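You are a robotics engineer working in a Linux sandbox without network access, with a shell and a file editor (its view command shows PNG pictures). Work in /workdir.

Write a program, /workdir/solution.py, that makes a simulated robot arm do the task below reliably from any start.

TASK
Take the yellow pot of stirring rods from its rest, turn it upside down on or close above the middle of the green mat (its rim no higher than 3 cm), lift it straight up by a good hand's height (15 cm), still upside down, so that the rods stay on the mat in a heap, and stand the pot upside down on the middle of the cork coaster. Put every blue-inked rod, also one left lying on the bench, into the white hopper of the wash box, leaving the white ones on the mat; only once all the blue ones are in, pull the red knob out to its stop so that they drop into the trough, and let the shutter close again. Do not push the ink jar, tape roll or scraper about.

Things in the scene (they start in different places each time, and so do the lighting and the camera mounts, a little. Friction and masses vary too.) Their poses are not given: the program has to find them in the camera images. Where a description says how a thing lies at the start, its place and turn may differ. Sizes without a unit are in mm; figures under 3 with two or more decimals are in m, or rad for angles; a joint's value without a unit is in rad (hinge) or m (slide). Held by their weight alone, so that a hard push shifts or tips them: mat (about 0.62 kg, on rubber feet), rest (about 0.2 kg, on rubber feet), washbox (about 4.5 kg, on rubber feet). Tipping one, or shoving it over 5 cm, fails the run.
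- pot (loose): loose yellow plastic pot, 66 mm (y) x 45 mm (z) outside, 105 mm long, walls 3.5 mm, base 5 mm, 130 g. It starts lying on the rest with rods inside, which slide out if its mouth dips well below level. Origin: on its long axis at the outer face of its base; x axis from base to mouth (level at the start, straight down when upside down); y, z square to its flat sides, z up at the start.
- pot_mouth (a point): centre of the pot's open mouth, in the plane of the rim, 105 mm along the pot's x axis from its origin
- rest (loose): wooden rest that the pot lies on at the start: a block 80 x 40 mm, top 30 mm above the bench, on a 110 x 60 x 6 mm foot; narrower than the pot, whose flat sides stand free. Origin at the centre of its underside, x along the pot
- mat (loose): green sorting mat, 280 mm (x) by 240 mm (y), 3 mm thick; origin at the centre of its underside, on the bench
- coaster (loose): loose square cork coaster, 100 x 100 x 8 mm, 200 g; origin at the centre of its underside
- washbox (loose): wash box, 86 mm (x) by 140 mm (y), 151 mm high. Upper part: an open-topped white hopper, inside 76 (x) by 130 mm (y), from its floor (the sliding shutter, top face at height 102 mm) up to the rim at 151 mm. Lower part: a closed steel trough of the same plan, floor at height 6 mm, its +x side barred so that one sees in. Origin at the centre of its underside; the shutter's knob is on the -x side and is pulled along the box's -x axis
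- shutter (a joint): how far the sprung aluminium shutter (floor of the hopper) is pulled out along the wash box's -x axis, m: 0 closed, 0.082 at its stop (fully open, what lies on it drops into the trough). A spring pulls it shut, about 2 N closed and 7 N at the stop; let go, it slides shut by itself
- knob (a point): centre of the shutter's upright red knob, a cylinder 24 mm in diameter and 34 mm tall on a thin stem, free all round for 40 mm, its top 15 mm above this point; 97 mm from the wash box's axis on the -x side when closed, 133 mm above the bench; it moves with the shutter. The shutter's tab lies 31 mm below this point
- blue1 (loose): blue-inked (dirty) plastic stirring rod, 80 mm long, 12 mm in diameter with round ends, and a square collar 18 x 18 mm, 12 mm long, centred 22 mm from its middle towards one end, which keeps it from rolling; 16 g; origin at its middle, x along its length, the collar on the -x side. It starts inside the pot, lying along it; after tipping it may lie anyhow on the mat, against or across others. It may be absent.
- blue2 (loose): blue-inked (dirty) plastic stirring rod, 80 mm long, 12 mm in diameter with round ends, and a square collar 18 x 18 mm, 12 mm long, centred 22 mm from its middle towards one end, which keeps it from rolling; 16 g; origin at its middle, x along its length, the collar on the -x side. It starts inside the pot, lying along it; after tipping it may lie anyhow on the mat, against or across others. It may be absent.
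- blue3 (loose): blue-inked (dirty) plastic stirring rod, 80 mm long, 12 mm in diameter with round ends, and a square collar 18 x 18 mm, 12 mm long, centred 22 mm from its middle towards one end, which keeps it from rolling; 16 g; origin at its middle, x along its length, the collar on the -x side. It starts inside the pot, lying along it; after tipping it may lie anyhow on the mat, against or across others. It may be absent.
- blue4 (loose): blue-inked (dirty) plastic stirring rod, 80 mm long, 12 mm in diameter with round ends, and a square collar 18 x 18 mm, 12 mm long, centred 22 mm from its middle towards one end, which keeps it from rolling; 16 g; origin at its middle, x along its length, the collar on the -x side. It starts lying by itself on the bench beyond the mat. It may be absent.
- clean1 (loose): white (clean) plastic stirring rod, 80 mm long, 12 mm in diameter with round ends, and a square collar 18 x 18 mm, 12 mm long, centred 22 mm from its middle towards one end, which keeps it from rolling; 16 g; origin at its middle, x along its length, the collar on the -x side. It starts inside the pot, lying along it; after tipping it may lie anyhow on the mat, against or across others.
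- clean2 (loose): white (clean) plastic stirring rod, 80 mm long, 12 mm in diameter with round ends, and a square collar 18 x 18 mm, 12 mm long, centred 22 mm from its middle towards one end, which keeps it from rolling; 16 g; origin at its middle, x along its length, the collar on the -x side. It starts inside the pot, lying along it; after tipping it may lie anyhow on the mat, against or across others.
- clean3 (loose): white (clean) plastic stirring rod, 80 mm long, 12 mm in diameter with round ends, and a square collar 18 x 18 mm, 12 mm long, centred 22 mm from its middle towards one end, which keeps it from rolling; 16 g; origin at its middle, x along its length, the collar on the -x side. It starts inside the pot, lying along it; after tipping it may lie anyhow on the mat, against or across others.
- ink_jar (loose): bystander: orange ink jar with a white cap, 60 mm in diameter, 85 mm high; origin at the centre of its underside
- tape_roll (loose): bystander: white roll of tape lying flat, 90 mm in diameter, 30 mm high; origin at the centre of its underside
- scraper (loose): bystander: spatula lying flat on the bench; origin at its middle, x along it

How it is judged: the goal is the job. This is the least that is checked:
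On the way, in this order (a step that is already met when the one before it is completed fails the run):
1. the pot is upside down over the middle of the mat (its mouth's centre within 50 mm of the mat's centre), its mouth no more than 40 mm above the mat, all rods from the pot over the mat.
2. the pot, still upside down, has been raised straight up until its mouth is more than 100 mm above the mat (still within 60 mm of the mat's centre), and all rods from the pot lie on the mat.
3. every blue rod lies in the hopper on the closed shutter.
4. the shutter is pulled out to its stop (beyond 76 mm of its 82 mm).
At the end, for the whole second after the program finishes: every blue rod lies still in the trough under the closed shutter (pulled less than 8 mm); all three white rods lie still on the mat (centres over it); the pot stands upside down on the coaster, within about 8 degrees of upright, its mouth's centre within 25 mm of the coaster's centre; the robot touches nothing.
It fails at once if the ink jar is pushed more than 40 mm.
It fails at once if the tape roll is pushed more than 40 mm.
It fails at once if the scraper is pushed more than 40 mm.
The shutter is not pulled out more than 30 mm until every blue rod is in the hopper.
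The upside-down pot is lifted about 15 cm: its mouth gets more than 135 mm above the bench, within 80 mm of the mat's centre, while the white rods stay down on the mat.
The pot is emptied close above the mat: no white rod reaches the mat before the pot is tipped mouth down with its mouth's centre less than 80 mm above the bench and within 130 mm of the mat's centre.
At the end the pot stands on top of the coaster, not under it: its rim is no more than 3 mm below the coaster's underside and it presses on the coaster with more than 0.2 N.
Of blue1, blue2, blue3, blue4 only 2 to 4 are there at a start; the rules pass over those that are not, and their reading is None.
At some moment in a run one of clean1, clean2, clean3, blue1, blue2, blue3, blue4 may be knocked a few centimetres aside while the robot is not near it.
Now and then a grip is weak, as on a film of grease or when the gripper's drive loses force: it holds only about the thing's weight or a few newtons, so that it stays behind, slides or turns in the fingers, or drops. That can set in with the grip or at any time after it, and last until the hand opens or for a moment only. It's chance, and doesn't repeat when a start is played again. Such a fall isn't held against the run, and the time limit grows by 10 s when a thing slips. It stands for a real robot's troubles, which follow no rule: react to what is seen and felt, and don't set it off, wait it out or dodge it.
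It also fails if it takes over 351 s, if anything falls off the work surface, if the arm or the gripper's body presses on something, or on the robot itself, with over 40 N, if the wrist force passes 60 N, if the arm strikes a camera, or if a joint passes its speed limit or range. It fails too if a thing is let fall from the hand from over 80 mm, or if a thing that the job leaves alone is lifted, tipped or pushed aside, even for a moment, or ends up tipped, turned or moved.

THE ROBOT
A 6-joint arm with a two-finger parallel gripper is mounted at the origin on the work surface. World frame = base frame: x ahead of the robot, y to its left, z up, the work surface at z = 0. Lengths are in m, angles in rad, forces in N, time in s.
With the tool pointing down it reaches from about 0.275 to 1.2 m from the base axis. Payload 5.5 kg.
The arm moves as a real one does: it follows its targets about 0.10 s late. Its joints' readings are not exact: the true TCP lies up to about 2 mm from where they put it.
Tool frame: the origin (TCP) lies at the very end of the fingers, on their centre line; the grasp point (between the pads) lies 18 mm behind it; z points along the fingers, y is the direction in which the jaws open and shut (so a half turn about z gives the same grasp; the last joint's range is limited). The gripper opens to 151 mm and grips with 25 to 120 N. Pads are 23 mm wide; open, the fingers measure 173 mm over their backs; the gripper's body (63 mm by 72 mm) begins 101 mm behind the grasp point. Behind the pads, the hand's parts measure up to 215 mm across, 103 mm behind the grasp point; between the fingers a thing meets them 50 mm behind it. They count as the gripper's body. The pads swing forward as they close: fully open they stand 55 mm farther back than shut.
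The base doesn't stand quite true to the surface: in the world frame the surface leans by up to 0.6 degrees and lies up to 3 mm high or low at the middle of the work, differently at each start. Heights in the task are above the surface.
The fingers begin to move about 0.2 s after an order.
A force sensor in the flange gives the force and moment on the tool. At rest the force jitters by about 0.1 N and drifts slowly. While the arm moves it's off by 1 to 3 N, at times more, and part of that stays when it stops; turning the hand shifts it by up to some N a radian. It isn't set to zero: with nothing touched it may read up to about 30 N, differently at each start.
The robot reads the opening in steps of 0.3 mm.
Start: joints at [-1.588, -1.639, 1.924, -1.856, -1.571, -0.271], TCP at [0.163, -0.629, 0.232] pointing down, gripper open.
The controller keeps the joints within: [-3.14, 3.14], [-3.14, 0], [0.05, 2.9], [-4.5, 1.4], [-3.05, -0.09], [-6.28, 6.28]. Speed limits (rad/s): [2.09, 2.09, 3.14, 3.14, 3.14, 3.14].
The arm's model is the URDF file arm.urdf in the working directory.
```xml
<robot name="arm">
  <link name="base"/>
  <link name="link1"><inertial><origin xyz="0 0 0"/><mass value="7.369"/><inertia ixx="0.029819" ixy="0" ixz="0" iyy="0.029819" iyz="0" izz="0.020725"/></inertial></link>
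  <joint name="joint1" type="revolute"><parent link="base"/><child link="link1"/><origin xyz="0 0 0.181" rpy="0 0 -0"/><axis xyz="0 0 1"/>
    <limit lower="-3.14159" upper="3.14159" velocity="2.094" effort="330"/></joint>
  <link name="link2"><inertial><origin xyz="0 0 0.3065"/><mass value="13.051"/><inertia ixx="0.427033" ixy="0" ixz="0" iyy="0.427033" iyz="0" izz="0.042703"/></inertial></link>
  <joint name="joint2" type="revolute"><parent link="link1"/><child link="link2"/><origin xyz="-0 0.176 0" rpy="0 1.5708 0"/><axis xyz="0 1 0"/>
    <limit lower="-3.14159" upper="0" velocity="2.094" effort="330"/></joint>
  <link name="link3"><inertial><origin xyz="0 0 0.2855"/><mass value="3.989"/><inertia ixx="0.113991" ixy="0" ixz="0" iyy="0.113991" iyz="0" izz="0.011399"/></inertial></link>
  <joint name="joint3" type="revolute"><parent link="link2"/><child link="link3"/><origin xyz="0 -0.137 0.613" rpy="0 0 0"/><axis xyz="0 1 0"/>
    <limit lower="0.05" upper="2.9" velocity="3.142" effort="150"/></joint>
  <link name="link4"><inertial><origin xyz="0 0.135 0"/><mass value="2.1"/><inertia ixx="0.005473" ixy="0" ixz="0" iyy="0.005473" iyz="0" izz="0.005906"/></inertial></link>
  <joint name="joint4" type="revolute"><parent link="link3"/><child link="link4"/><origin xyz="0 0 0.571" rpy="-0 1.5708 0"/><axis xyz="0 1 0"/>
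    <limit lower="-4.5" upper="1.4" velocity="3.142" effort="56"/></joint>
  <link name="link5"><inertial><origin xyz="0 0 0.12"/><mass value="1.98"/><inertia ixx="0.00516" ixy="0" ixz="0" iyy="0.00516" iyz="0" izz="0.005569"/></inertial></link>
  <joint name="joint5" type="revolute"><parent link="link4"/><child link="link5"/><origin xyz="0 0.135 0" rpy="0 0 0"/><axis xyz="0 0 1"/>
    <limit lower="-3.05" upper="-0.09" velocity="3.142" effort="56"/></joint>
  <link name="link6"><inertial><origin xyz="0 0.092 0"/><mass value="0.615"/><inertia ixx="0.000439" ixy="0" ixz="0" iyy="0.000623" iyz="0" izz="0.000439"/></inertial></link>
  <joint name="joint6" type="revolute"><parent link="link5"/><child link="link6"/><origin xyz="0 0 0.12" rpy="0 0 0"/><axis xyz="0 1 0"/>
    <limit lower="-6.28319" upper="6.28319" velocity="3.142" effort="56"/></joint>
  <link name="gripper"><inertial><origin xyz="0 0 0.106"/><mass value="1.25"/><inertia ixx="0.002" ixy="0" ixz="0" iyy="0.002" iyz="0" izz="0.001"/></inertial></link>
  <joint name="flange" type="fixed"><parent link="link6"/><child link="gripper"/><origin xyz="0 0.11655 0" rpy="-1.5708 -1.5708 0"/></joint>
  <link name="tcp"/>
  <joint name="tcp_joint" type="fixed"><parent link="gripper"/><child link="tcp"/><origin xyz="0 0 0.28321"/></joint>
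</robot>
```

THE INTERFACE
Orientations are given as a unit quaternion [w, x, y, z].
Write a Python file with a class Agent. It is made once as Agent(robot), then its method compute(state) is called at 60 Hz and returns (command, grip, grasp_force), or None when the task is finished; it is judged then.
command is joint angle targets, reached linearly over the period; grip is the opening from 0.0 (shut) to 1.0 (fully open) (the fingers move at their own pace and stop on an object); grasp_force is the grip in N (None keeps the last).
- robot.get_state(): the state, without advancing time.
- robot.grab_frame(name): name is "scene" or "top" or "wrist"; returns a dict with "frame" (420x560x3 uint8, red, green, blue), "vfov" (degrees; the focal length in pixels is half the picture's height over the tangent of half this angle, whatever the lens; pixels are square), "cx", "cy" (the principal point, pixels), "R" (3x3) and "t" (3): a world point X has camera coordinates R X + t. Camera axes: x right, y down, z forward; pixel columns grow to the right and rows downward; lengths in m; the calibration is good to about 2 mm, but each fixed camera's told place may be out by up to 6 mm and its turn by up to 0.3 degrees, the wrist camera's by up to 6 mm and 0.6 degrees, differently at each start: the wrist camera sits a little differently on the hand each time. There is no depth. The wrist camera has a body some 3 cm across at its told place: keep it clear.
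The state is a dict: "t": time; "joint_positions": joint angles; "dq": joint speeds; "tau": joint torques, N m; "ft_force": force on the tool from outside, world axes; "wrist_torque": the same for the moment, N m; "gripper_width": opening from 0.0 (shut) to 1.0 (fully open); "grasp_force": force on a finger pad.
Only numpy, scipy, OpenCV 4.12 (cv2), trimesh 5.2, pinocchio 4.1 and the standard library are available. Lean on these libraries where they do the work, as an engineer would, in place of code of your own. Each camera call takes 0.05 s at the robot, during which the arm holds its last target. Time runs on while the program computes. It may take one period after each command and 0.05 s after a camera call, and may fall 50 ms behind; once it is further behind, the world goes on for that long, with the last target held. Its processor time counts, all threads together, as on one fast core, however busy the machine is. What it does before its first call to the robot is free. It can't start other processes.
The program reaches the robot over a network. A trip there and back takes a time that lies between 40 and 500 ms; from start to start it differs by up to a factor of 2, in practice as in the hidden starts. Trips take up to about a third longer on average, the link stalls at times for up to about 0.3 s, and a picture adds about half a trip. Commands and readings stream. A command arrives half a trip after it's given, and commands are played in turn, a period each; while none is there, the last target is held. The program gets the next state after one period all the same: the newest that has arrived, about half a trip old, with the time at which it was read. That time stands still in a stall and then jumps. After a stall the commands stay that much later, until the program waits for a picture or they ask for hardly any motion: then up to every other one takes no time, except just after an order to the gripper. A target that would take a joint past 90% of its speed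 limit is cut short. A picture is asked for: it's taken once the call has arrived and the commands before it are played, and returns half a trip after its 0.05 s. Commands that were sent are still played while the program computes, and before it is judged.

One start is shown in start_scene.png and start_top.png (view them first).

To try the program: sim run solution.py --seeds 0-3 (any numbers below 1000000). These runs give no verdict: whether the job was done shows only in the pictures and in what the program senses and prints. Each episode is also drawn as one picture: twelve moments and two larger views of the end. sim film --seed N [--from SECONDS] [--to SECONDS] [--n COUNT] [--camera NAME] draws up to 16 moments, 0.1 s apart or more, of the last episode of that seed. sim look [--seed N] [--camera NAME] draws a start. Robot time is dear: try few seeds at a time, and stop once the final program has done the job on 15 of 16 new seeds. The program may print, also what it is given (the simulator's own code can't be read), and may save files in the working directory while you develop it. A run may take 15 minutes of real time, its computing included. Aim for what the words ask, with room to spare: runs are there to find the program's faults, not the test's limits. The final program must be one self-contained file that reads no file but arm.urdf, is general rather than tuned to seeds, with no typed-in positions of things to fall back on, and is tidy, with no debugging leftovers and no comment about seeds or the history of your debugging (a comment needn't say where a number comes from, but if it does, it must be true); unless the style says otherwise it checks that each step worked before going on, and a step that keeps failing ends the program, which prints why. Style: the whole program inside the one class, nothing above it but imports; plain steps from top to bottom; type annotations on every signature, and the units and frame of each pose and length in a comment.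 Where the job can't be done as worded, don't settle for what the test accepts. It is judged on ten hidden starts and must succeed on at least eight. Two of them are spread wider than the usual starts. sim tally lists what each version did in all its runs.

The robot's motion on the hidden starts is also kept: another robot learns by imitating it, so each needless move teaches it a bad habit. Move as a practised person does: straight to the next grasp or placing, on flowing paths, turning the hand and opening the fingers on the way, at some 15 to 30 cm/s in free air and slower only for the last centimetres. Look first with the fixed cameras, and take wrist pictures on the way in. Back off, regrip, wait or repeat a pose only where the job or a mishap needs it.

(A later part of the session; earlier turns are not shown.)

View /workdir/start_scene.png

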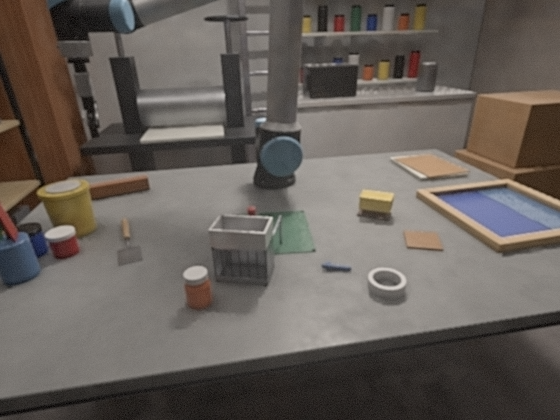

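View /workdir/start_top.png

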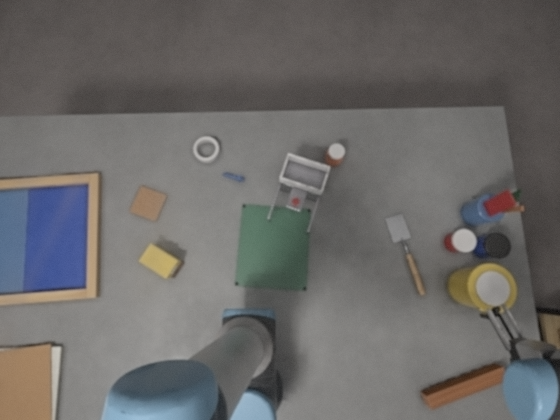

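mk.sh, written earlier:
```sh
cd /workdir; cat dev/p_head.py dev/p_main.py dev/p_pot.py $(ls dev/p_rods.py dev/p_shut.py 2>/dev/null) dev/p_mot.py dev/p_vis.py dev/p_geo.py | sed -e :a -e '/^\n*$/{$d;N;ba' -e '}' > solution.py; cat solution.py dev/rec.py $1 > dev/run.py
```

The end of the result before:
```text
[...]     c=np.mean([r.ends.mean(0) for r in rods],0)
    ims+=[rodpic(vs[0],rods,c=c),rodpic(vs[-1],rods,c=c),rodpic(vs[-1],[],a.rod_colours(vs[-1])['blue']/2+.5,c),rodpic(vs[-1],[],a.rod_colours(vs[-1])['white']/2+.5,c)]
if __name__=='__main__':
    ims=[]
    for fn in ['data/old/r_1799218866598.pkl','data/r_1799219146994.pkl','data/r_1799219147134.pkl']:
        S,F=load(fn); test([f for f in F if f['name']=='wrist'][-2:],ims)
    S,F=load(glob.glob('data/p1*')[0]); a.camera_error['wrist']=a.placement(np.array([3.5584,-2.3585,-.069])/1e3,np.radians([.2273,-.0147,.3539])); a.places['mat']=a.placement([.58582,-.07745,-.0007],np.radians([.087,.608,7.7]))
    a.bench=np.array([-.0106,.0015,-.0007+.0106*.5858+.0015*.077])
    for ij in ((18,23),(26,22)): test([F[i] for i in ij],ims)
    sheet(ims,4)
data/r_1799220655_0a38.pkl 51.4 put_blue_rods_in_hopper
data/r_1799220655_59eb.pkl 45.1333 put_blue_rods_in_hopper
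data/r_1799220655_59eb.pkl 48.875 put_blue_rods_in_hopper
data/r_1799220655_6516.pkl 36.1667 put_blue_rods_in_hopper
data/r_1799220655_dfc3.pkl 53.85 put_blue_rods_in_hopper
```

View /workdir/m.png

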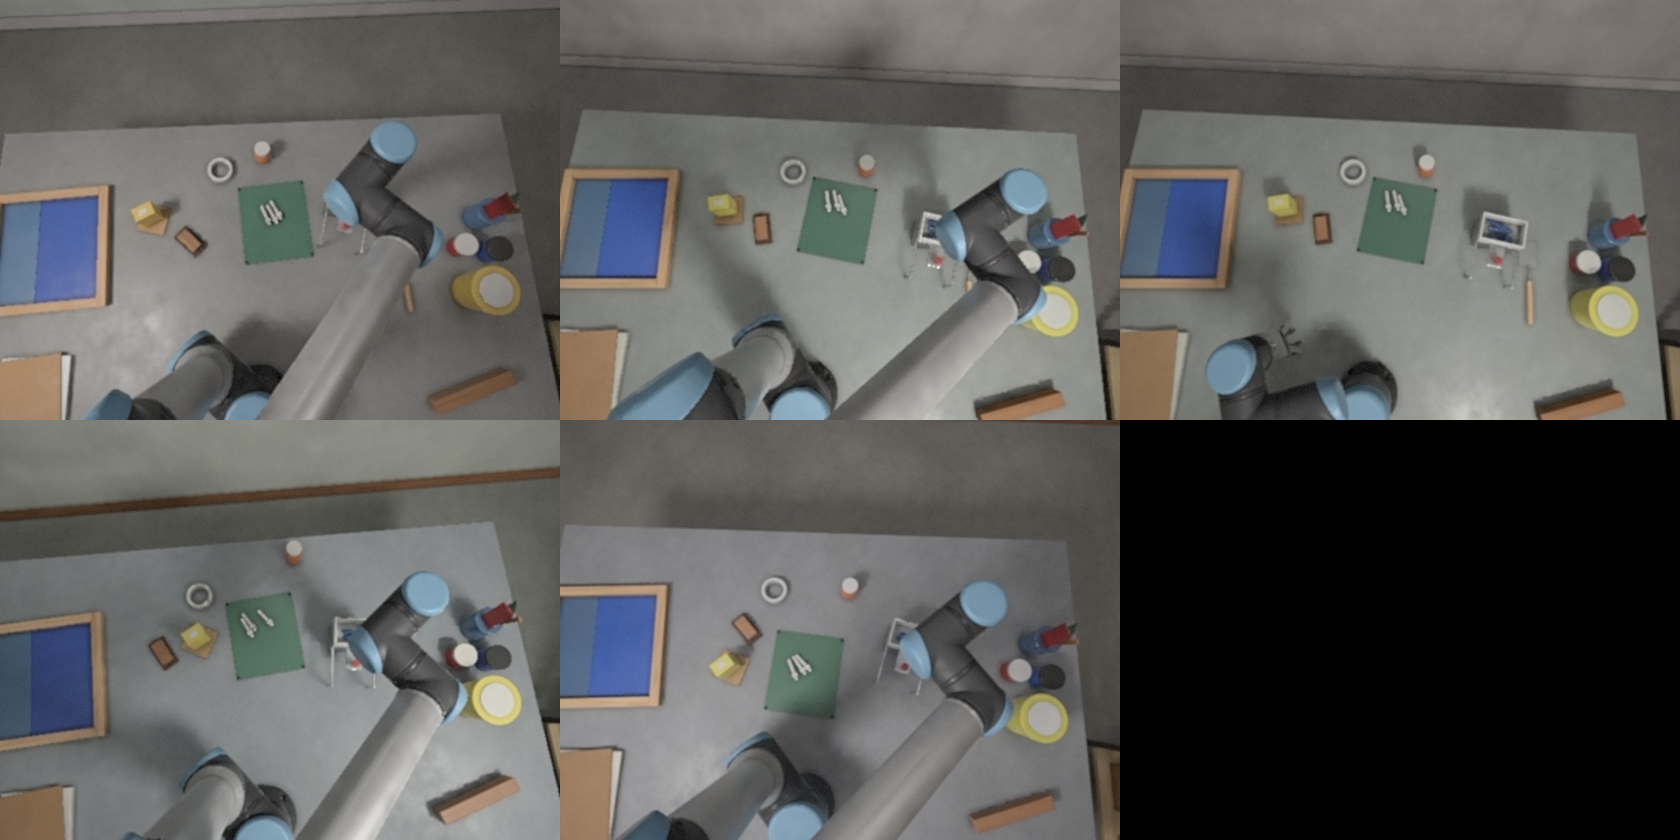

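```bash
cd /workdir && cat dev/ed.py && python3 - <<'E'
import sys; sys.path.insert(0,'dev'); from ed import *
rep('p_rodsee.py','''        box = self.silhouette(view, [self.apply(self.places["box"], self.corners(self.HOPPER))])
        sites = []
''','''        masked = self.silhouette(view, [self.apply(self.places["box"], self.corners(self.HOPPER))])
        self.paint(view, masked, self.arm_caps(view.joints), 0.125)
        sites = []
''')
rep('p_rodsee.py','not box[pixel[1], pixel[0]]','not masked[pixel[1], pixel[0]]')
rep('p_rodsee.py','that','that') if 0 else None
rep('p_vis.py','told=told,\n','told=told, joints=self.joints,\n')
rep('p_geo.py','''    def solve(''','''    def arm_caps(self, joints: np.ndarray) -> np.ndarray:
        """World centres (m) of the arm's joint housings, whose caps are blue."""
        self.tool_at(joints)
        elbow = self.data.oMi[2].act(self.model.jointPlacements[3].translation * self.UP)
        return np.array([elbow] + [self.data.oMi[k].translation for k in range(1, 7)])

    def solve(''')
# pot
rep('p_pot.py','''                if not self.emptied:
                    yield from self.turn_pot_over()
''','''                for _ in range(self.MOST_TRIES):
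                    if not self.emptied:
                        yield from self.turn_pot_over()
                self.require(self.emptied, "the pot keeps turning in the fingers")
''')
sub('p_pot.py','''        for slid, turn in product((0.0, 0.012)''','''            if fits[-1][1] > 0.8''','''        for turn, slid in product((0.0, 0.25, -0.25, 0.5, -0.5, 0.8, -0.8), (0.0, 0.013, 0.026, 0.04)):
            turned = pads @ self.placement([0, 0, 0], [0, turn, 0]) @ np.linalg.inv(pads)
            guess = self.placement(-slid * self.UP) @ view.tool @ turned @ self.pot_in_hand
            fits.append(self.fit(view, yellow, self.corners(self.pot_box), guess,
                                 [0.004, 0.003, 0.004, 0.01, 0.08, 0.01], 16))
''')
rep('p_pot.py','-min(drop, 0.05)), 2.0,','-min(drop, 0.05)), 4.0,')
rep('p_pot.py','self.shifted(self.pose, 0.03), self.shifted(self.pouring','self.shifted(self.pose, 0.045), self.shifted(self.pouring')
sub('p_pot.py','''        self.rod_sites.insert(0, self.site(self.places["mat"]''','''    def coaster_poses''','''        self.heap_yaw = yaw
        yield from self.measure_pot_in_hand()
        self.emptied = self.level_lean() - self.pose[4] > np.radians(75)

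''')
rep('p_head.py','''        self.rod_sites:''','''        self.heap_yaw = 0.0  # the direction in which the rods have slid out
        self.rod_sites:''')
rep('p_rods.py','''        for _ in range(self.MOST_ROD_VISITS):
''','''        heap = self.places["mat"][:3, 3] + 0.035 * self.heading(self.heap_yaw)
        self.rod_sites.insert(0, self.site(heap, self.heap_yaw, True))
        for _ in range(self.MOST_ROD_VISITS):
''')
sub('p_rods.py','''        """Plan to look for a rod below''','''    @staticmethod
    def is_among''','''        """Plan to look for a rod below where it was lost, or beside the hopper if that is there."""
        self.failed_grasps.append(grasp.pose)
        self.empty_sites = []
        self.way_out = [(self.shifted(self.pose, max(grasp.above + 0.015 - self.pose[2], 0)), 0.15)]
        way_back = np.linspace(self.lost_at, grasp.pose[:3], 40) * [1, 1, 0]
        gaps = self.box_distance(self.apply(np.linalg.inv(self.places["box"]), way_back), self.HOPPER)
        self.in_hopper += int(gaps[0] < 0.01)
        place = way_back[np.minimum(gaps, 0.05).argmax()] + grasp.rod.ends.mean(0) - grasp.pose[:3]
        self.rod_sites.insert(0, self.site(place, self.pose[3], crowded))

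''')
rep('p_rods.py','''        if not max(0.006, grasp.width - 0.012 - 0.005 * (grasp.width < 0.03)) < width < max(0.022, grasp.width + 0.005) or self.state["grasp_force"] < 10:
''','''        if not least < width < most or self.state["grasp_force"] < 10:
''')
rep('p_rods.py','''        # Wide jaws swing forward as they close, so they must not close far on nothing.
        width = yield from self.close_fingers(25.0, 0.066 if grasp.width > 0.03 else 0.0)
''','''        # Wide jaws swing forward as they close, so they must not close far on nothing.
        shut, least, most = (0.066, 0.071, 0.085) if grasp.width > 0.03 else (0.0, 0.006, 0.02)
        width = yield from self.close_fingers(25.0, shut)
''')
rep('p_rods.py','''margin: float, entry: np.ndarray | None = None) -> None:
''','''margin: float, entry: np.ndarray | None = None, lean: float = 0.0) -> None:
''')
rep('p_rods.py','''            grasps.append(SimpleNamespace(''','''            pads = np.array([0, 0, tip - place[2] - self.setback(width)])
            grasps.append(SimpleNamespace(''')
rep('p_rods.py','pose=np.r_[place[:2], tip - self.setback(width), yaw, 0.0],','pose=self.hand_pose(pads, place, yaw, lean),')
rep('p_rods.py','''            add(8.0, place, along_rod + np.pi / 2, tip, 0.08, 0.012, 0.004)
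''','''            for lean in (0.0, 0.25, -0.25):  # the hand leans away from a wall beside the rod
                add(8.0 + 4 * abs(lean), place, along_rod + np.pi / 2, tip + 0.004 * abs(lean), 0.08, 0.012, 0.002, lean=lean)
''')
E
grep -n "has_slipped" -A5 dev/p_mot.py | tail -8; sh dev/mk.sh
```

```text
def sub(fn,a,b,new):
    fn='/workdir/dev/'+fn; s=open(fn).read(); i=s.index(a); j=s.index(b,i) if b else len(s); open(fn,'w').write(s[:i]+new+s[j:])
def rep(fn,a,b):
    fn='/workdir/dev/'+fn; s=open(fn).read(); assert a in s,a; open(fn,'w').write(s.replace(a,b))
109-            raise self.Slip
--
111:    def has_slipped(self) -> bool:
112-        """Whether the fingers have closed in on the place of the thing they carried."""
113-        if self.held_width is None:
114-            return False
115-        return self.opening() < (0.005 if self.held_width < 0.03 else self.held_width - 0.007)
116-
Traceback (most recent call last):
  File "<stdin>", line 39, in <module>
  File "/workdir/dev/ed.py", line 4, in rep
    fn='/workdir/dev/'+fn; s=open(fn).read(); assert a in s,a; open(fn,'w').write(s.replace(a,b))
                                                     ^^^^^^
AssertionError:         self.rod_sites:
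```

```bash
cd /workdir && python3 - <<'E'
import sys; sys.path.insert(0,'dev'); from ed import *
rep('p_main.py','''        self.rod_sites:''','''        self.heap_yaw = 0.0  # the direction in which the rods have slid out
        self.rod_sites:''')
rep('p_rods.py','''        for _ in range(self.MOST_ROD_VISITS):
''','''        heap = self.places["mat"][:3, 3] + 0.035 * self.heading(self.heap_yaw)
        self.rod_sites.insert(0, self.site(heap, self.heap_yaw, True))
        for _ in range(self.MOST_ROD_VISITS):
''')
sub('p_rods.py','''        """Plan to look for a rod below''','''    @staticmethod
    def is_among''','''        """Plan to look for a rod below where it was lost, or beside the hopper if that is there."""
        self.failed_grasps.append(grasp.pose)
        self.empty_sites = []
        self.way_out = [(self.shifted(self.pose, max(grasp.above + 0.015 - self.pose[2], 0)), 0.15)]
        way_back = np.linspace(self.lost_at, grasp.pose[:3], 40) * [1, 1, 0]
        gaps = self.box_distance(self.apply(np.linalg.inv(self.places["box"]), way_back), self.HOPPER)
        self.in_hopper += int(gaps[0] < 0.01)
        place = way_back[np.minimum(gaps, 0.05).argmax()] + grasp.rod.ends.mean(0) - grasp.pose[:3]
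        self.rod_sites.insert(0, self.site(place, self.pose[3], crowded))

''')
rep('p_rods.py','''        if not max(0.006, grasp.width - 0.012 - 0.005 * (grasp.width < 0.03)) < width < max(0.022, grasp.width + 0.005) or self.state["grasp_force"] < 10:
''','''        if not least < width < most or self.state["grasp_force"] < 10:
''')
rep('p_rods.py','''        # Wide jaws swing forward as they close, so they must not close far on nothing.
        width = yield from self.close_fingers(25.0, 0.066 if grasp.width > 0.03 else 0.0)
''','''        # Wide jaws swing forward as they close, so they must not close far on nothing.
        shut, least, most = (0.066, 0.071, 0.085) if grasp.width > 0.03 else (0.0, 0.006, 0.02)
        width = yield from self.close_fingers(25.0, shut)
''')
rep('p_rods.py','''margin: float, entry: np.ndarray | None = None) -> None:
''','''margin: float, entry: np.ndarray | None = None, lean: float = 0.0) -> None:
''')
rep('p_rods.py','''            grasps.append(SimpleNamespace(''','''            pads = np.array([0, 0, tip - place[2] - self.setback(width)]) * [1, 1, 1]
            grasps.append(SimpleNamespace(''')
rep('p_rods.py','pads = np.array([0, 0, tip - place[2] - self.setback(width)]) * [1, 1, 1]','pads = np.array([0, 0, tip - place[2] - self.setback(width)])')
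rep('p_rods.py','pose=np.r_[place[:2], tip - self.setback(width), yaw, 0.0],','pose=self.hand_pose(pads, place, yaw, lean),')
rep('p_rods.py','''            add(8.0, place, along_rod + np.pi / 2, tip, 0.08, 0.012, 0.004)
''','''            for lean in (0.0, 0.25, -0.25):  # the hand leans away from a wall beside the rod
                add(8.0 + 4 * abs(lean), place, along_rod + np.pi / 2, tip + 0.004 * abs(lean), 0.08, 0.012, 0.002, lean=lean)
''')
E
grep -n "grasp_force" dev/p_*.py
python3 - <<'E'
import sys; sys.path.insert(0,'/workdir/dev')
import os; os.chdir('/workdir')
from k import *
S,F=load('data/r_1799220655_dfc3.pkl')
for s in S[::6]:
    if 41<s[0]['t']<45.5: print(round(s[0]['t'],1),round(s[0]['gripper_width']*151,1),round(s[0]['grasp_force'],1),s[3][:3],s[4][2:])
E
```

```text
dev/p_mot.py:147:            if stopped and (openings[-1] < start - 0.002 or self.state["grasp_force"] > force / 2):
dev/p_pot.py:52:        if abs(width - 2 * self.pot_box[1, 1]) > 0.005 or self.state["grasp_force"] < 15:
dev/p_rods.py:214:        if not least < width < most or self.state["grasp_force"] < 10:
41.0 19.6 0.0 [0.4284 0.0902 0.0513] ['pick_up', 'pick_up', 'move', 'command']
41.1 16.0 0.0 [0.4113 0.0899 0.0416] ['pick_up', 'pick_up', 'move', 'command']
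41.2 16.0 0.0 [0.4078 0.0898 0.0341] ['pick_up', 'pick_up', 'move', 'command']
41.3 16.0 0.0 [0.4078 0.0898 0.0319] ['pick_up', 'pick_up', 'move', 'command']
41.4 16.0 0.0 [0.4078 0.0898 0.0311] ['pick_up', 'pick_up', 'creep', 'creep', 'command']
41.5 16.0 0.0 [0.4078 0.0898 0.0296] ['pick_up', 'pick_up', 'creep', 'creep', 'command']
41.6 16.0 0.0 [0.4078 0.0898 0.0281] ['pick_up', 'pick_up', 'creep', 'creep', 'command']
41.7 16.0 0.0 [0.4078 0.0898 0.0266] ['pick_up', 'pick_up', 'creep', 'creep', 'command']
41.8 16.0 0.0 [0.4078 0.0898 0.0251] ['pick_up', 'pick_up', 'creep', 'creep', 'command']
41.9 16.0 0.0 [0.4078 0.0898 0.0237] ['pick_up', 'pick_up', 'creep', 'creep', 'command']
42.0 16.0 0.0 [0.4078 0.0898 0.0222] ['pick_up', 'pick_up', 'creep', 'creep', 'command']
42.1 16.0 0.0 [0.4078 0.0898 0.0207] ['pick_up', 'pick_up', 'creep', 'creep', 'command']
42.2 16.0 0.0 [0.4078 0.0898 0.0192] ['pick_up', 'pick_up', 'creep', 'creep', 'command']
42.3 16.0 0.0 [0.4078 0.0898 0.0177] ['pick_up', 'pick_up', 'creep', 'creep', 'command']
42.4 16.0 0.0 [0.4078 0.0898 0.0162] ['pick_up', 'pick_up', 'creep', 'creep', 'command']
42.5 16.0 0.0 [0.4078 0.0898 0.0147] ['pick_up', 'pick_up', 'creep', 'creep', 'command']
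42.6 16.0 0.0 [0.4078 0.0898 0.0132] ['pick_up', 'pick_up', 'creep', 'creep', 'command']
42.7 16.0 0.0 [0.4078 0.0898 0.0117] ['pick_up', 'pick_up', 'creep', 'creep', 'command']
42.8 16.0 0.0 [0.4078 0.0898 0.0102] ['pick_up', 'pick_up', 'creep', 'creep', 'command']
42.9 16.0 0.0 [0.4078 0.0898 0.009 ] ['pick_up', 'pick_up', 'close_fingers']
43.0 16.0 0.0 [0.4078 0.0898 0.009 ] ['pick_up', 'pick_up', 'close_fingers']
43.1 16.0 0.0 [0.4078 0.0898 0.009 ] ['pick_up', 'pick_up', 'close_fingers']
43.2 16.0 0.0 [0.4078 0.0898 0.009 ] ['pick_up', 'pick_up', 'close_fingers']
43.3 9.9 14.6 [0.4078 0.0898 0.009 ] ['pick_up', 'pick_up', 'close_fingers']
43.4 8.6 25.9 [0.4078 0.0898 0.009 ] ['drop_in_hopper', 'move', 'command']
43.5 8.6 25.7 [0.4078 0.0898 0.0094] ['drop_in_hopper', 'move', 'command']
43.6 11.7 0.8 [0.4078 0.0898 0.0132] ['drop_in_hopper', 'move', 'command']
43.7 12.0 0.3 [0.4078 0.0898 0.0222] ['drop_in_hopper', 'move', 'command']
43.8 12.0 0.3 [0.408 0.089 0.034] ['drop_in_hopper', 'move', 'command']
43.9 11.7 0.2 [0.4101 0.0818 0.0466] ['drop_in_hopper', 'move', 'command']
44.0 -0.0 0.0 [0.4149 0.0644 0.06  ] ['drop_in_hopper', 'move', 'command']
44.1 -0.0 0.0 [0.4204 0.0447 0.072 ] ['drop_in_hopper', 'move', 'command']
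44.2 0.0 0.0 [0.4235 0.034  0.0784] ['drop_in_hopper', 'move', 'command']
44.3 -0.0 0.0 [0.4241 0.0317 0.0798] ['drop_in_hopper', 'move', 'command']
44.4 -0.0 0.0 [0.4241 0.0317 0.0798] ['open_fingers']
44.5 -0.0 0.0 [0.4241 0.0317 0.0798] ['open_fingers']
44.6 0.0 0.0 [0.4241 0.0317 0.0798] ['open_fingers']
44.7 0.5 0.0 [0.4241 0.0317 0.0798] ['open_fingers']
44.8 14.2 0.0 [0.4241 0.0317 0.0798] ['inspect', 'travel', 'move', 'command']
44.9 16.0 0.0 [0.4265 0.031  0.0807] ['inspect', 'travel', 'move', 'command']
45.0 16.0 0.0 [0.4382 0.0274 0.0849] ['inspect', 'travel', 'move', 'command']
45.1 16.0 0.0 [0.46   0.0207 0.0927] ['inspect', 'travel', 'move', 'command']
45.2 26.5 0.0 [0.4852 0.013  0.1018] ['inspect', 'travel', 'move', 'command']
45.3 30.0 0.0 [0.5082 0.0059 0.1101] ['inspect', 'travel', 'move', 'command']
45.4 30.0 0.0 [0.5219 0.0017 0.1151] ['inspect', 'travel', 'move', 'command']
```

```bash
cd /workdir && python3 - <<'E'
import sys; sys.path.insert(0,'dev'); from ed import *
sub('p_mot.py','    def close_fingers','    def open_fingers','''    def take_hold(self, least: float, most: float, shut: float = 0.0) -> Step:
        """Grip a thing between `least` and `most` wide, closing no further than `shut` (all m).

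        A grip that feels weak is taken anew. Raises Slip if the thing is not there.
        """
        for _ in range(self.MOST_TRIES):
            self.grip, start, openings = shut, self.opening(), []
            for _ in range(3 * self.RATE):
                yield
                openings.append(self.opening())
                stopped = len(openings) > 6 and np.ptp(openings[-6:]) < 0.0004
                if stopped and (openings[-1] < start - 0.002 or self.grip_is_firm()):
                    break
            if not least < self.opening() < most:
                raise self.Slip
            if self.grip_is_firm():
                self.held_width = self.opening()
                return
            print(f"{self.state['t']:.1f} s: the grip is weak; taking it anew.")
            yield from self.open_fingers(start)
        raise self.Failure("the grip stays weak")

    def grip_is_firm(self) -> bool:
        """Whether the pads press with a good part of the ordered force."""
        return self.state["grasp_force"] > 0.4 * self.GRIP_FORCE

''')
rep('p_head.py','''    FULL_OPENING =''','''    GRIP_FORCE = 25.0  # N; gentle, so that a thing gives way in the fingers if it jams
    FULL_OPENING =''')
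rep('p_main.py','''        self.grip, self.force = self.FULL_OPENING, 25.0  # ordered opening (m) and grip (N)''','''        self.grip = self.FULL_OPENING  # m, the ordered opening''')
rep('p_main.py','self.FULL_OPENING, self.force','self.FULL_OPENING, self.GRIP_FORCE')
sub('p_pot.py','        width = yield from self.close_fingers(32.0)','        self.hold_pot(self.hand_placement(self.pose), self.places["pot"])','''        yield from self.take_hold(2 * self.pot_box[1, 1] - 0.005, 2 * self.pot_box[1, 1] + 0.005)
''')
rep('p_pot.py','''        yield from self.measure_pot_in_hand()
        clear =''','''        yield from self.measure_pot_in_hand()
        if not self.grip_is_firm():
            yield from self.set_pot_down()
        clear =''')
rep('p_pot.py','''            yield from self.set_pot_down()
            raise self.Slip
''','''            yield from self.set_pot_down()
''')
sub('p_pot.py','    def set_pot_down','    def find_lost_pot','''    def set_pot_down(self) -> Step:
        """Lower a pot that is badly held until it touches something, and raise Slip."""
        lowest = self.apply(self.hand_placement(self.pose), self.load)[:, 2].min()
        drop = lowest - self.floor_height(self.pose[:3])
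        if drop > 0.05:
            yield from self.move([(self.shifted(self.pose, 0.05 - drop), 0.15)])
        yield from self.creep(self.shifted(self.pose, -min(drop, 0.05)), 4.0, self.UP, 3.0)
        self.lost_at = self.pose[:3]
        raise self.Slip

''')
sub('p_rods.py','        shut, least, most =','        self.rod_in_hand =','''        yield from self.take_hold(*((0.071, 0.085, 0.066) if grasp.width > 0.03 else (0.006, 0.02)))
''')
sub('p_shut.py','''    def work_shutter''',None,'''    def work_shutter(self) -> Step:
        """Pull the knob to its stop, lead it back, and see that the hopper is empty and shut."""
        for _ in range(self.MOST_TRIES):
            at_knob = self.knob_pose(0.002)  # never press the shut shutter in
            yield from self.travel(self.shifted(at_knob, 0.045), 0.042, [(at_knob, 0.12)])
            try:
                at_stop = yield from self.pull_knob()
            except self.Slip:
                at_stop = False
            yield from self.open_fingers(0.042)
            ahead = at_knob + np.r_[0.04 * self.heading(at_knob[3]), 0.0, 0.0]
            yield from self.move([(self.shifted(self.pose, 0.045), 0.2), (self.shifted(ahead, 0.075), 0.2)])
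            view = yield from self.glance()
            before = self.apply(self.places["box"], self.KNOB)
            self.measure_wash_box(view)
            shut = np.linalg.norm(self.apply(self.places["box"], self.KNOB) - before) < 0.006
            if at_stop and shut and not self.blue_in_hopper(view):
                return
            print(f"{self.state['t']:.1f} s: the hopper is not seen empty and shut; pulling again.")
        raise self.Failure("the shutter does not empty the hopper")

    def pull_knob(self) -> Step:
        """Grip the knob, draw it out and lead it back; give whether its stop was felt."""
        yield from self.take_hold(0.018, 0.028)
        yield from self.move([(self.knob_pose(self.SHUTTER_TRAVEL - 0.0015), 0.12)])
        at_stop = yield from self.creep(self.knob_pose(self.SHUTTER_TRAVEL + 0.0085), 2.2,
                                        self.places["box"][:3, 0], 2.0)
        yield from self.wait(0.3)
        at_stop = at_stop and abs(self.opening() - self.held_width) < 0.003
        yield from self.move([(self.knob_pose(0.006), 0.12)])
        return at_stop
''')
rep('p_rods.py','''                self.rod_sites = [site for site in self.blue_patches(self.look("top"))''','''                self.look("scene")
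                self.rod_sites = [site for site in self.blue_patches(self.look("top"))''')
rep('p_main.py','''        self.overview = self.look("top")''','''        self.overview = self.look("top"); self.look("scene")''')
E
cat > dev/fault.py <<'E'

_B2=Agent
class Agent(_B2):
    fired=None
    def compute(s,st):
        r=_B2.compute(s,st)
        if r is None: return r
        if s.fired is None: s.fired={}
        g=s.steps; names=[]
        while g is not None and g.gi_frame is not None: names.append(g.gi_code.co_name); g=g.gi_yieldfrom
        for i,(name,cond) in enumerate(FAULTS):
            if i not in s.fired and name in names and s.held_width and eval(cond):
                s.fired[i]=(st['t'],s.held_width); s.say('FAULT',name,cond,s.pose.round(3))
            if i in s.fired and st['t']<s.fired[i][0]+0.3: r=(r[0],(s.fired[i][1]+.012)/.151,r[2])
        return r
E
cat > dev/mkf.sh <<'E'
cd /workdir; sh dev/mk.sh dev/fault.py; cp dev/run.py dev/run$1.py; echo "FAULTS=$2" >> dev/run$1.py
E
NEAR="s.box_distance(s.apply(np.linalg.inv(s.places['box']),s.pose[:3])*[1,1,0],s.HOPPER)"
sh dev/mkf.sh A "[('turn_pot_over','np.linalg.norm((s.pose[:3]-s.places[\"rest\"][:3,3])[:2])>.04'),('drop_in_hopper',\"$NEAR<.13\")]"
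sh dev/mkf.sh B "[('turn_pot_over','s.pose[4]<-.35'),('pull_knob','np.linalg.norm((s.pose-s.knob_pose(0))[:2])>.03')]"
sh dev/mkf.sh C "[('stand_pot_on_coaster','np.linalg.norm((s.pose[:3]-s.places[\"mat\"][:3,3])[:2])>.1'),('drop_in_hopper',\"$NEAR<.07\")]"
sh dev/mk.sh; mv data/r_* data/old/
(sim run dev/runA.py --seeds 12 > A.txt 2>&1 & sim run dev/runB.py --seeds 13 > B.txt 2>&1 & sim run dev/runC.py --seeds 14 > C.txt 2>&1 & wait); cat A.txt B.txt C.txt
```

```text
seed 12: ran (76.08 s, 1.12 s of it while the program computed)
  peaks (forces smoothed over 0.04 s; joint_speed as a share of its limit): {'wrist_N': 17.01, 'joint_speed': 0.74}
  printed:
    data/r_1799221098_29cd.pkl
    8.2 FAULT turn_pot_over np.linalg.norm((s.pose[:3]-s.places["rest"][:3,3])[:2])>.04 [0.603 0.226 0.075 0.474 0.337]
    9.4 s: the pot is not where it should be; looking for it.
    17.1 inhand 22.6 [ 44.   -0.5 -39.4] yaw 31.0 bench [-0.07 -0.41] 0.7 6
    20.9 inhand 22.5 [ 44.1  -0.5 -38.9] yaw 31.0 bench [-0.07 -0.41] 0.7 6
    22.8 inhand 22.3 [ 44.1  -0.5 -38.6] yaw 31.0 bench [-0.07 -0.41] 0.7 6
    24.4 creep hit, left [ 0.  -0.  -7.4  0.   0. ]
    28.4 rods 2 b1.4[19,6] b1.4[25,23] b1.2[9,6] w1.8[10,6] w1.2[9,6] clutter 25
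    28.4 pick blue cost 1.6 along -2 open 24 tip 17.8 margin 4.0 slide False
    30.6   width 9.4
    32.0 FAULT drop_in_hopper s.box_distance(s.apply(np.linalg.inv(s.places['box']),s.pose[:3])*[1,1,0],s.HOPPER)<.13 [ 0.544 -0.196  0.18   0.935  0.   ]
    33.2 s: the blue rod is not held; looking for it.
    36.1 rods 2 b0.7[11,7] b1.1[9,6] clutter 6
    36.1 pick blue cost 1.6 along -2 open 24 tip 2.3 margin 4.0 slide False
    38.0   width 9.4
    43.2 rods 1 b1.4[9,6] b0.5[9,6] w1.2[9,11] clutter 127
    44.4 rods 2 b1.4[10,6] w0.9[9,8] clutter 161
    44.4 pick blue cost 2.3 along 13 open 24 tip 2.3 margin 4.0 slide False
    46.5   width 9.2
    53.0 rods 2 b1.3[22,6] b1.2[10,15] w1.8[10,6] w1.8[9,6] w1.2[5,9] clutter 0
    53.0 pick blue cost 2.2 along -2 open 24 tip 2.3 margin 4.0 slide False
    55.7   width 9.4
    62.4 rods 2 b1.3[22,6] w1.8[10,6] w1.6[10,7] w1.3[11,6] clutter 0
    62.4 pick blue cost 3.1 along -24 open 29 tip 18.7 margin 3.5 slide False
    64.4   width 19.6
    71.8 creep hit, left [-9.6  0.3 -0.   0.   0. ]
    74.5 box shift [ 0.5  3.9 -0.9] 2.3
    Done: the blue rods are in the trough and the pot stands on the coaster.
seed 12 drawn, picture: /workdir/pics/film_22_12.png
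1 run
seed 13: ran (81.08 s, 1.44 s of it while the program computed)
  peaks (forces smoothed over 0.04 s; joint_speed as a share of its limit): {'wrist_N': 34.89, 'joint_speed': 0.7}
  printed:
    data/r_1799221097_ca97.pkl
    9.0 inhand 20.0 [ 45.3  -0.3 -36.6] yaw 30.0 bench [-0.39 -0.01] 1.1 5
    10.0 FAULT turn_pot_over s.pose[4]<-.35 [ 0.445 -0.021  0.065  0.525 -0.358]
    12.0 s: the pot is not where it should be; looking for it.
    19.1 inhand 19.7 [ 45.9  -0.3 -36.5] yaw 29.0 bench [-0.41 -0.01] 1.1 7
    22.9 inhand 21.6 [ 46.    0.3 -41.7] yaw 29.0 bench [-0.41 -0.01] 1.1 7
    24.8 inhand 19.9 [ 46.   -0.2 -36.4] yaw 29.0 bench [-0.24  0.06] 0.5 8
    26.2 creep hit, left [-0.   0.  -8.7  0.  -0. ]
    30.1 rods 2 b1.2[30,9] b1.2[25,16] b0.9[30,31] b0.9[28,9] w1.2[11,6] clutter 29
    30.1 pick blue cost 2.1 along -2 open 24 tip 8.6 margin 4.0 slide False
    33.2 s: the blue rod is not held; looking for it.
    35.9 rods 2 b1.4[9,6] b1.2[26,16] b1.1[25,32] b0.6[21,21] w1.2[9,6] w0.9[9,5] clutter 1
    35.9 pick blue cost 1.7 along -2 open 24 tip 2.3 margin 4.0 slide False
    37.8   width 9.2
    38.7 s: the blue rod is not held; looking for it.
    41.2 rods 2 b1.4[9,6] b1.2[27,14] b1.2[24,38] b0.9[21,19] w1.1[34,6] w0.9[9,6] clutter 10
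    41.2 pick blue cost 1.9 along 5 open 24 tip 2.3 margin 4.0 slide False
    43.0   width 9.2
    45.2 box shift [ 2.3 -4.4 -0.2] -2.1
    49.6 rods 2 b1.3[22,6] b1.2[24,13] b0.8[17,43] clutter 196
    49.6 pick blue cost 3.1 along 16 open 24 tip 30.0 margin 4.0 slide False
    52.1   width 8.9
    54.5   rod hangs lower 8
    58.3 rods 2 b1.4[27,7] b1.1[13,6] w1.7[10,6] w1.7[10,6] w1.0[10,6] clutter 0
    58.3 pick blue cost 3.1 along -29 open 34 tip 24.2 margin 4.0 slide False
    60.5   width 15.8
    67.2 rods 2 b1.2[16,9] w1.7[10,6] w1.6[11,6] w1.6[9,6] clutter 94
    67.2 pick blue cost 3.7 along -40 open 19 tip 5.7 margin 3.5 slide False
    69.4   width 8.1
    75.1 FAULT pull_knob np.linalg.norm((s.pose-s.knob_pose(0))[:2])>.03 [ 0.397 -0.321  0.12   1.604  0.   ]
    76.9 creep hit, left [-6.  -0.2 -0.  -0.   0. ]
    79.6 box shift [-0.3  0.5 -0.5] -0.1
    Done: the blue rods are in the trough and the pot stands on the coaster.
seed 13 drawn, picture: /workdir/pics/film_23_13.png
1 run
seed 14: ran (60.27 s, 0.75 s of it while the program computed)
  peaks (forces smoothed over 0.04 s; joint_speed as a share of its limit): {'wrist_N': 15.29, 'joint_speed': 0.77}
  printed:
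    data/r_1799221097_93e5.pkl
    9.2 inhand 19.3 [ 45.1  -0.1 -35. ] yaw 33.0 bench [ 0.27 -0.41] -0.5 4
    13.0 inhand 20.4 [ 45.   -0.5 -36.9] yaw 33.0 bench [ 0.27 -0.41] -0.5 4
    13.9 FAULT stand_pot_on_coaster np.linalg.norm((s.pose[:3]-s.places["mat"][:3,3])[:2])>.1 [ 0.432  0.036  0.189  0.581 -1.228]
    15.0 s: the pot is not where it should be; looking for it.
    26.5 inhand 20.7 [ 45.   -0.1 -37.5] yaw -58.0 bench [ 0.27 -0.41] -0.5 4
    27.9 creep hit, left [ 0.   0.  -8.4  0.   0. ]
    32.4 rods 2 b1.3[9,6] w1.8[9,7] w1.7[9,7] w1.7[9,6] clutter 6
    32.4 pick blue cost 3.1 along 21 open 19 tip 2.3 margin 3.5 slide False
    34.3   width 9.2
    35.8 FAULT drop_in_hopper s.box_distance(s.apply(np.linalg.inv(s.places['box']),s.pose[:3])*[1,1,0],s.HOPPER)<.07 [ 0.564 -0.168  0.186 -1.907  0.   ]
    36.6 box shift [-2.8 -1.8 -0.4] -0.8
    36.6   rod hangs lower 15
    37.2 s: the blue rod is not held; looking for it.
    39.6 rods 2 b1.2[9,6] w0.9[10,24] clutter 88
    39.6 pick blue cost 1.9 along -2 open 24 tip 2.3 margin 4.0 slide False
    41.8   width 9.2
    46.9 rods 1 b1.2[9,6] clutter 43
    46.9 pick blue cost 1.5 along -2 open 24 tip 2.3 margin 4.0 slide False
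    48.6   width 9.4
    56.1 creep hit, left [-7.7  0.1  0.   0.   0. ]
    58.8 box shift [-0.8 -0.1 -0.6] -0.0
    Done: the blue rods are in the trough and the pot stands on the coaster.
seed 14 drawn, picture: /workdir/pics/film_21_14.png
1 run
```

View /workdir/pics/film_22_12.png

View /workdir/pics/film_23_13.png

View /workdir/pics/film_21_14.png

```bash
cd /workdir && python3 dev/pk.py data/r_*; cat dev/t4.py dev/show.py
```

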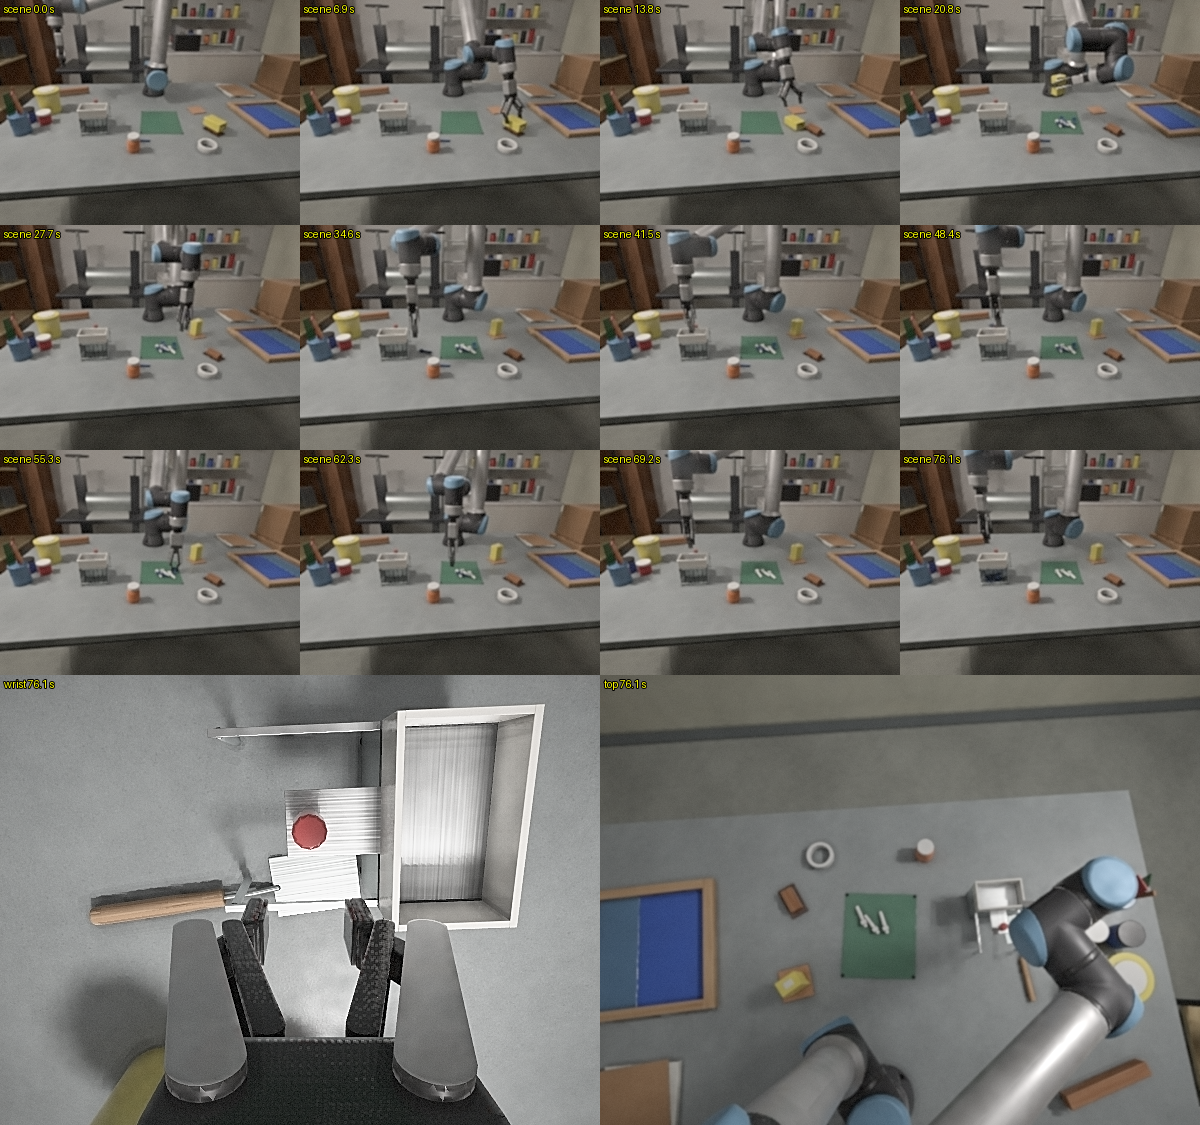

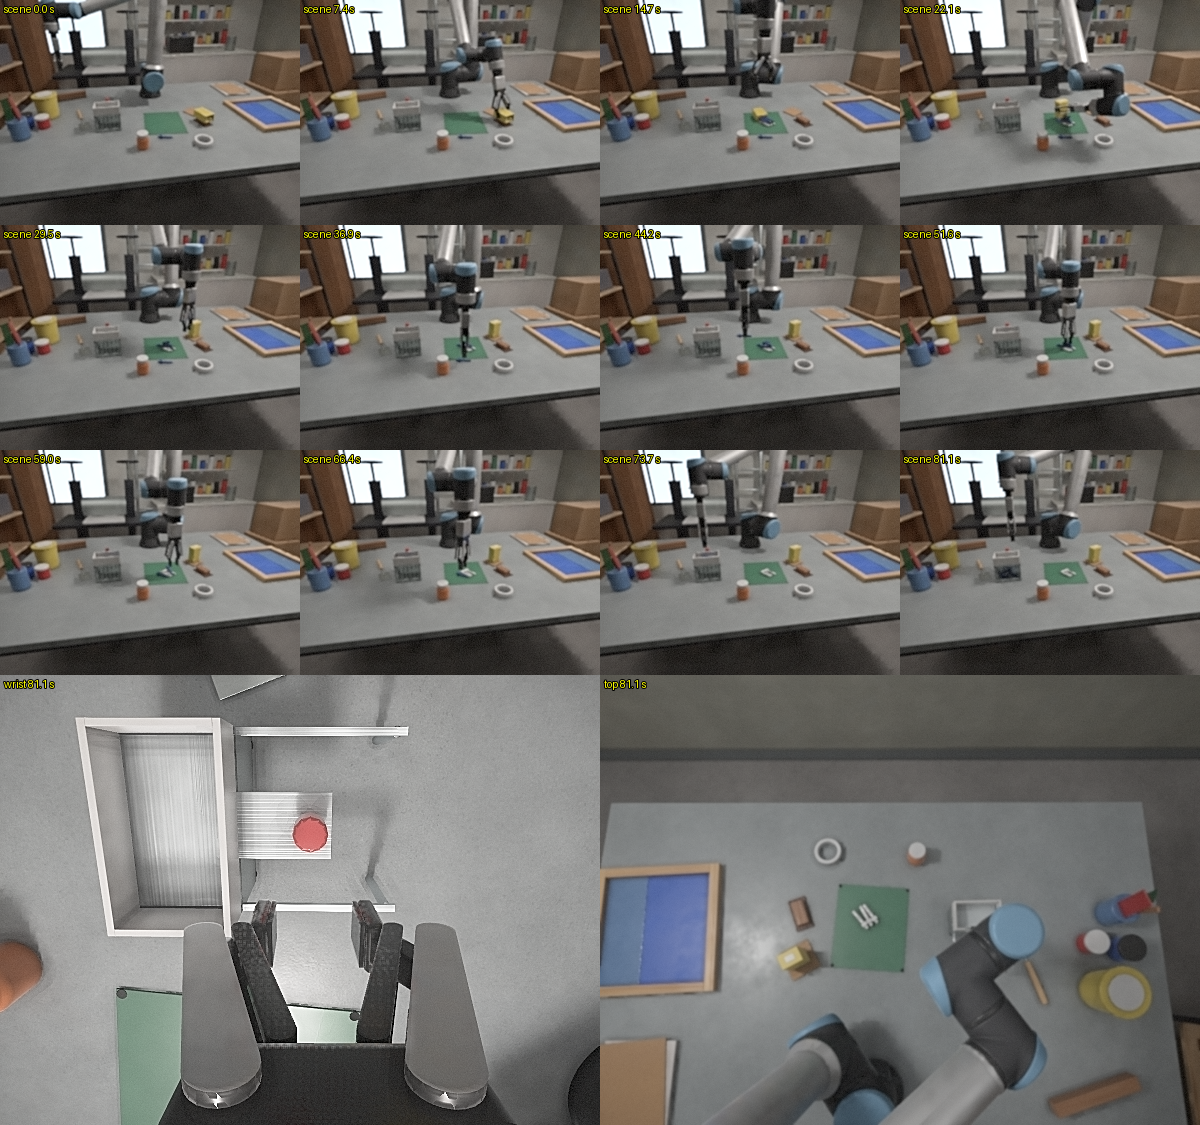

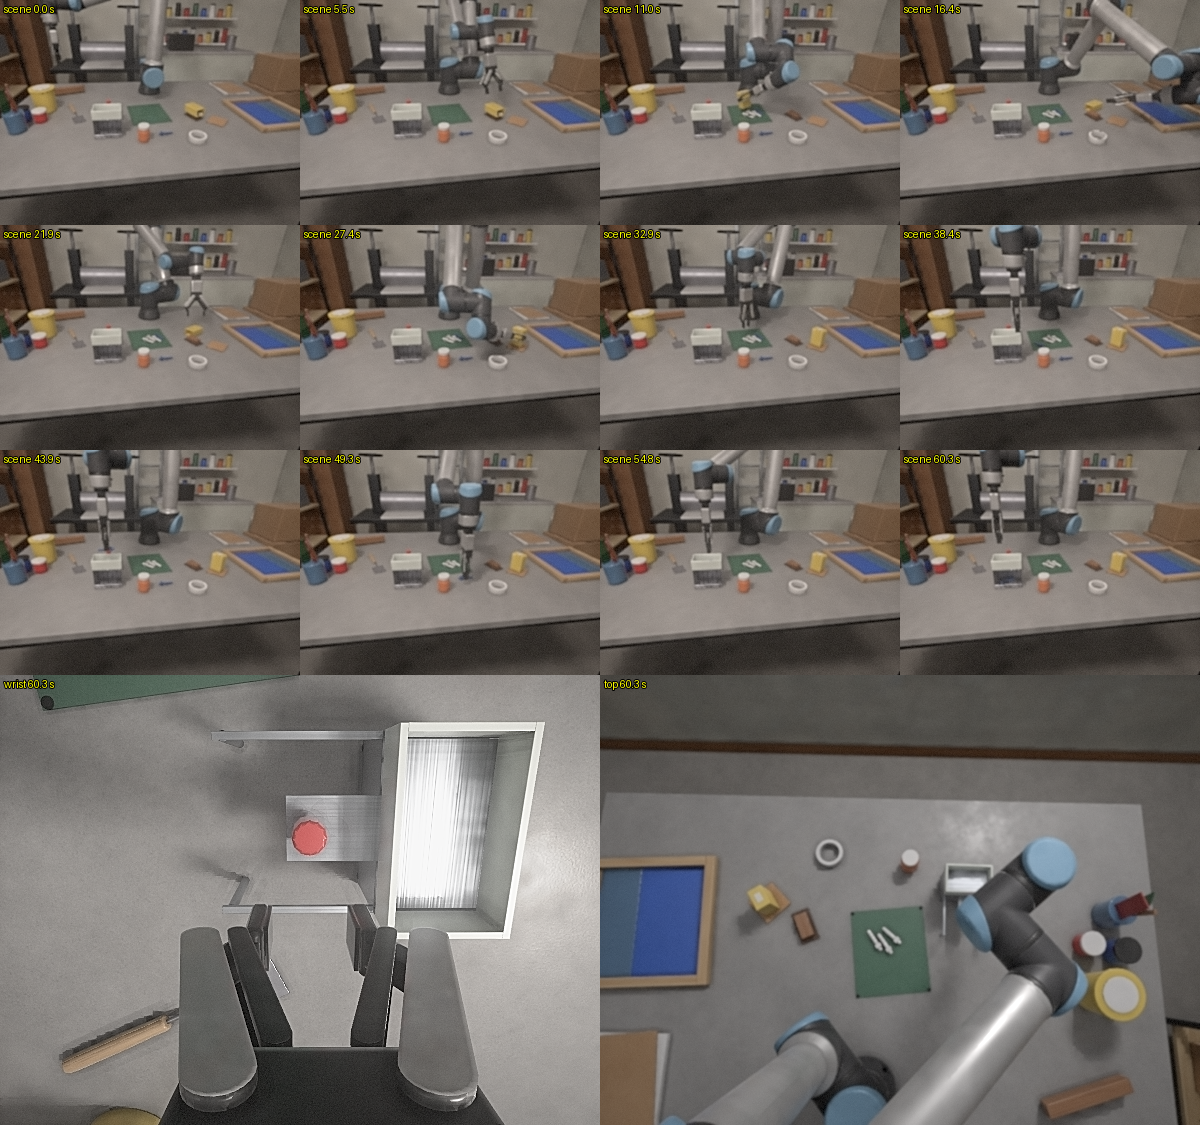

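```text
data/r_1799221097_93e5.pkl
   28.1 [-3. -4. 18.] empty_pot_and_put_it_down/stand_pot_on_coaster/open_fingers
   56.2 [14. -1. -6.] work_shutter/pull_knob/wait
data/r_1799221097_ca97.pkl
   33.1 [-5. -1. 41.] put_blue_rods_in_hopper/pick_up/pick_up/take_hold
data/r_1799221098_29cd.pkl
   24.5 [ 3.  4. 18.] empty_pot_and_put_it_down/stand_pot_on_coaster/open_fingers
   72.1 [18. -4. -7.] work_shutter/pull_knob/wait
   73.3 [ 5. 11. 12.] work_shutter/open_fingers
from t3 import *
ims=[]; t0,t1=map(float,sys.argv[1:3])
for fn in sys.argv[3:]:
  S,F=load(fn); I=[i for i,f in enumerate(F) if f['tag']=='inspect']; groups=[]
  for i in I:
    if groups and groups[-1][-1]==i-1 and len(groups[-1])<2 and F[i]['st']['t']-F[i-1]['st']['t']<1.9: groups[-1].append(i)
    else: groups.append([i])
  for g in groups:
    fs=[F[i] for i in g]
    if not t0<fs[-1]['st']['t']<t1: continue
    vs=[V(f) for f in fs]; p=fs[-1]['p']; c=p[:3]-.055*a.heading(p[3]); c[2]=a.floor_height(c); a.sightings=[]; rods=a.find_rods(vs,c)
    print(fn[-8:],fs[-1]['st']['t'],' '.join(f"{x.colour[0]}{x.score:.1f}[{(x.ends[0,2]-x.floor)*1e3:.0f},{(x.ends[1,2]-x.floor)*1e3:.0f}]" for x in rods),len(a.clutter))
    for v in vs[-1:]:
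        for u in a.project(v,a.clutter).astype(int): cv2.circle(v.rgb,tuple(u.tolist()),1,(255,0,255),-1)
    ims+=[rodpic(vs[0],rods,c=c),rodpic(vs[-1],rods,c=c)]
sheet(ims,4)
from k import *
import sys
ims=[]
for fn in sys.argv[2:]:
    S,F=load(fn); ims+=[f['frame'] for f in F if f['name']=='wrist' and sys.argv[1] in f['tag']]
sheet(ims,4 if len(ims)>9 else 3 if len(ims)%2 else 2)
```

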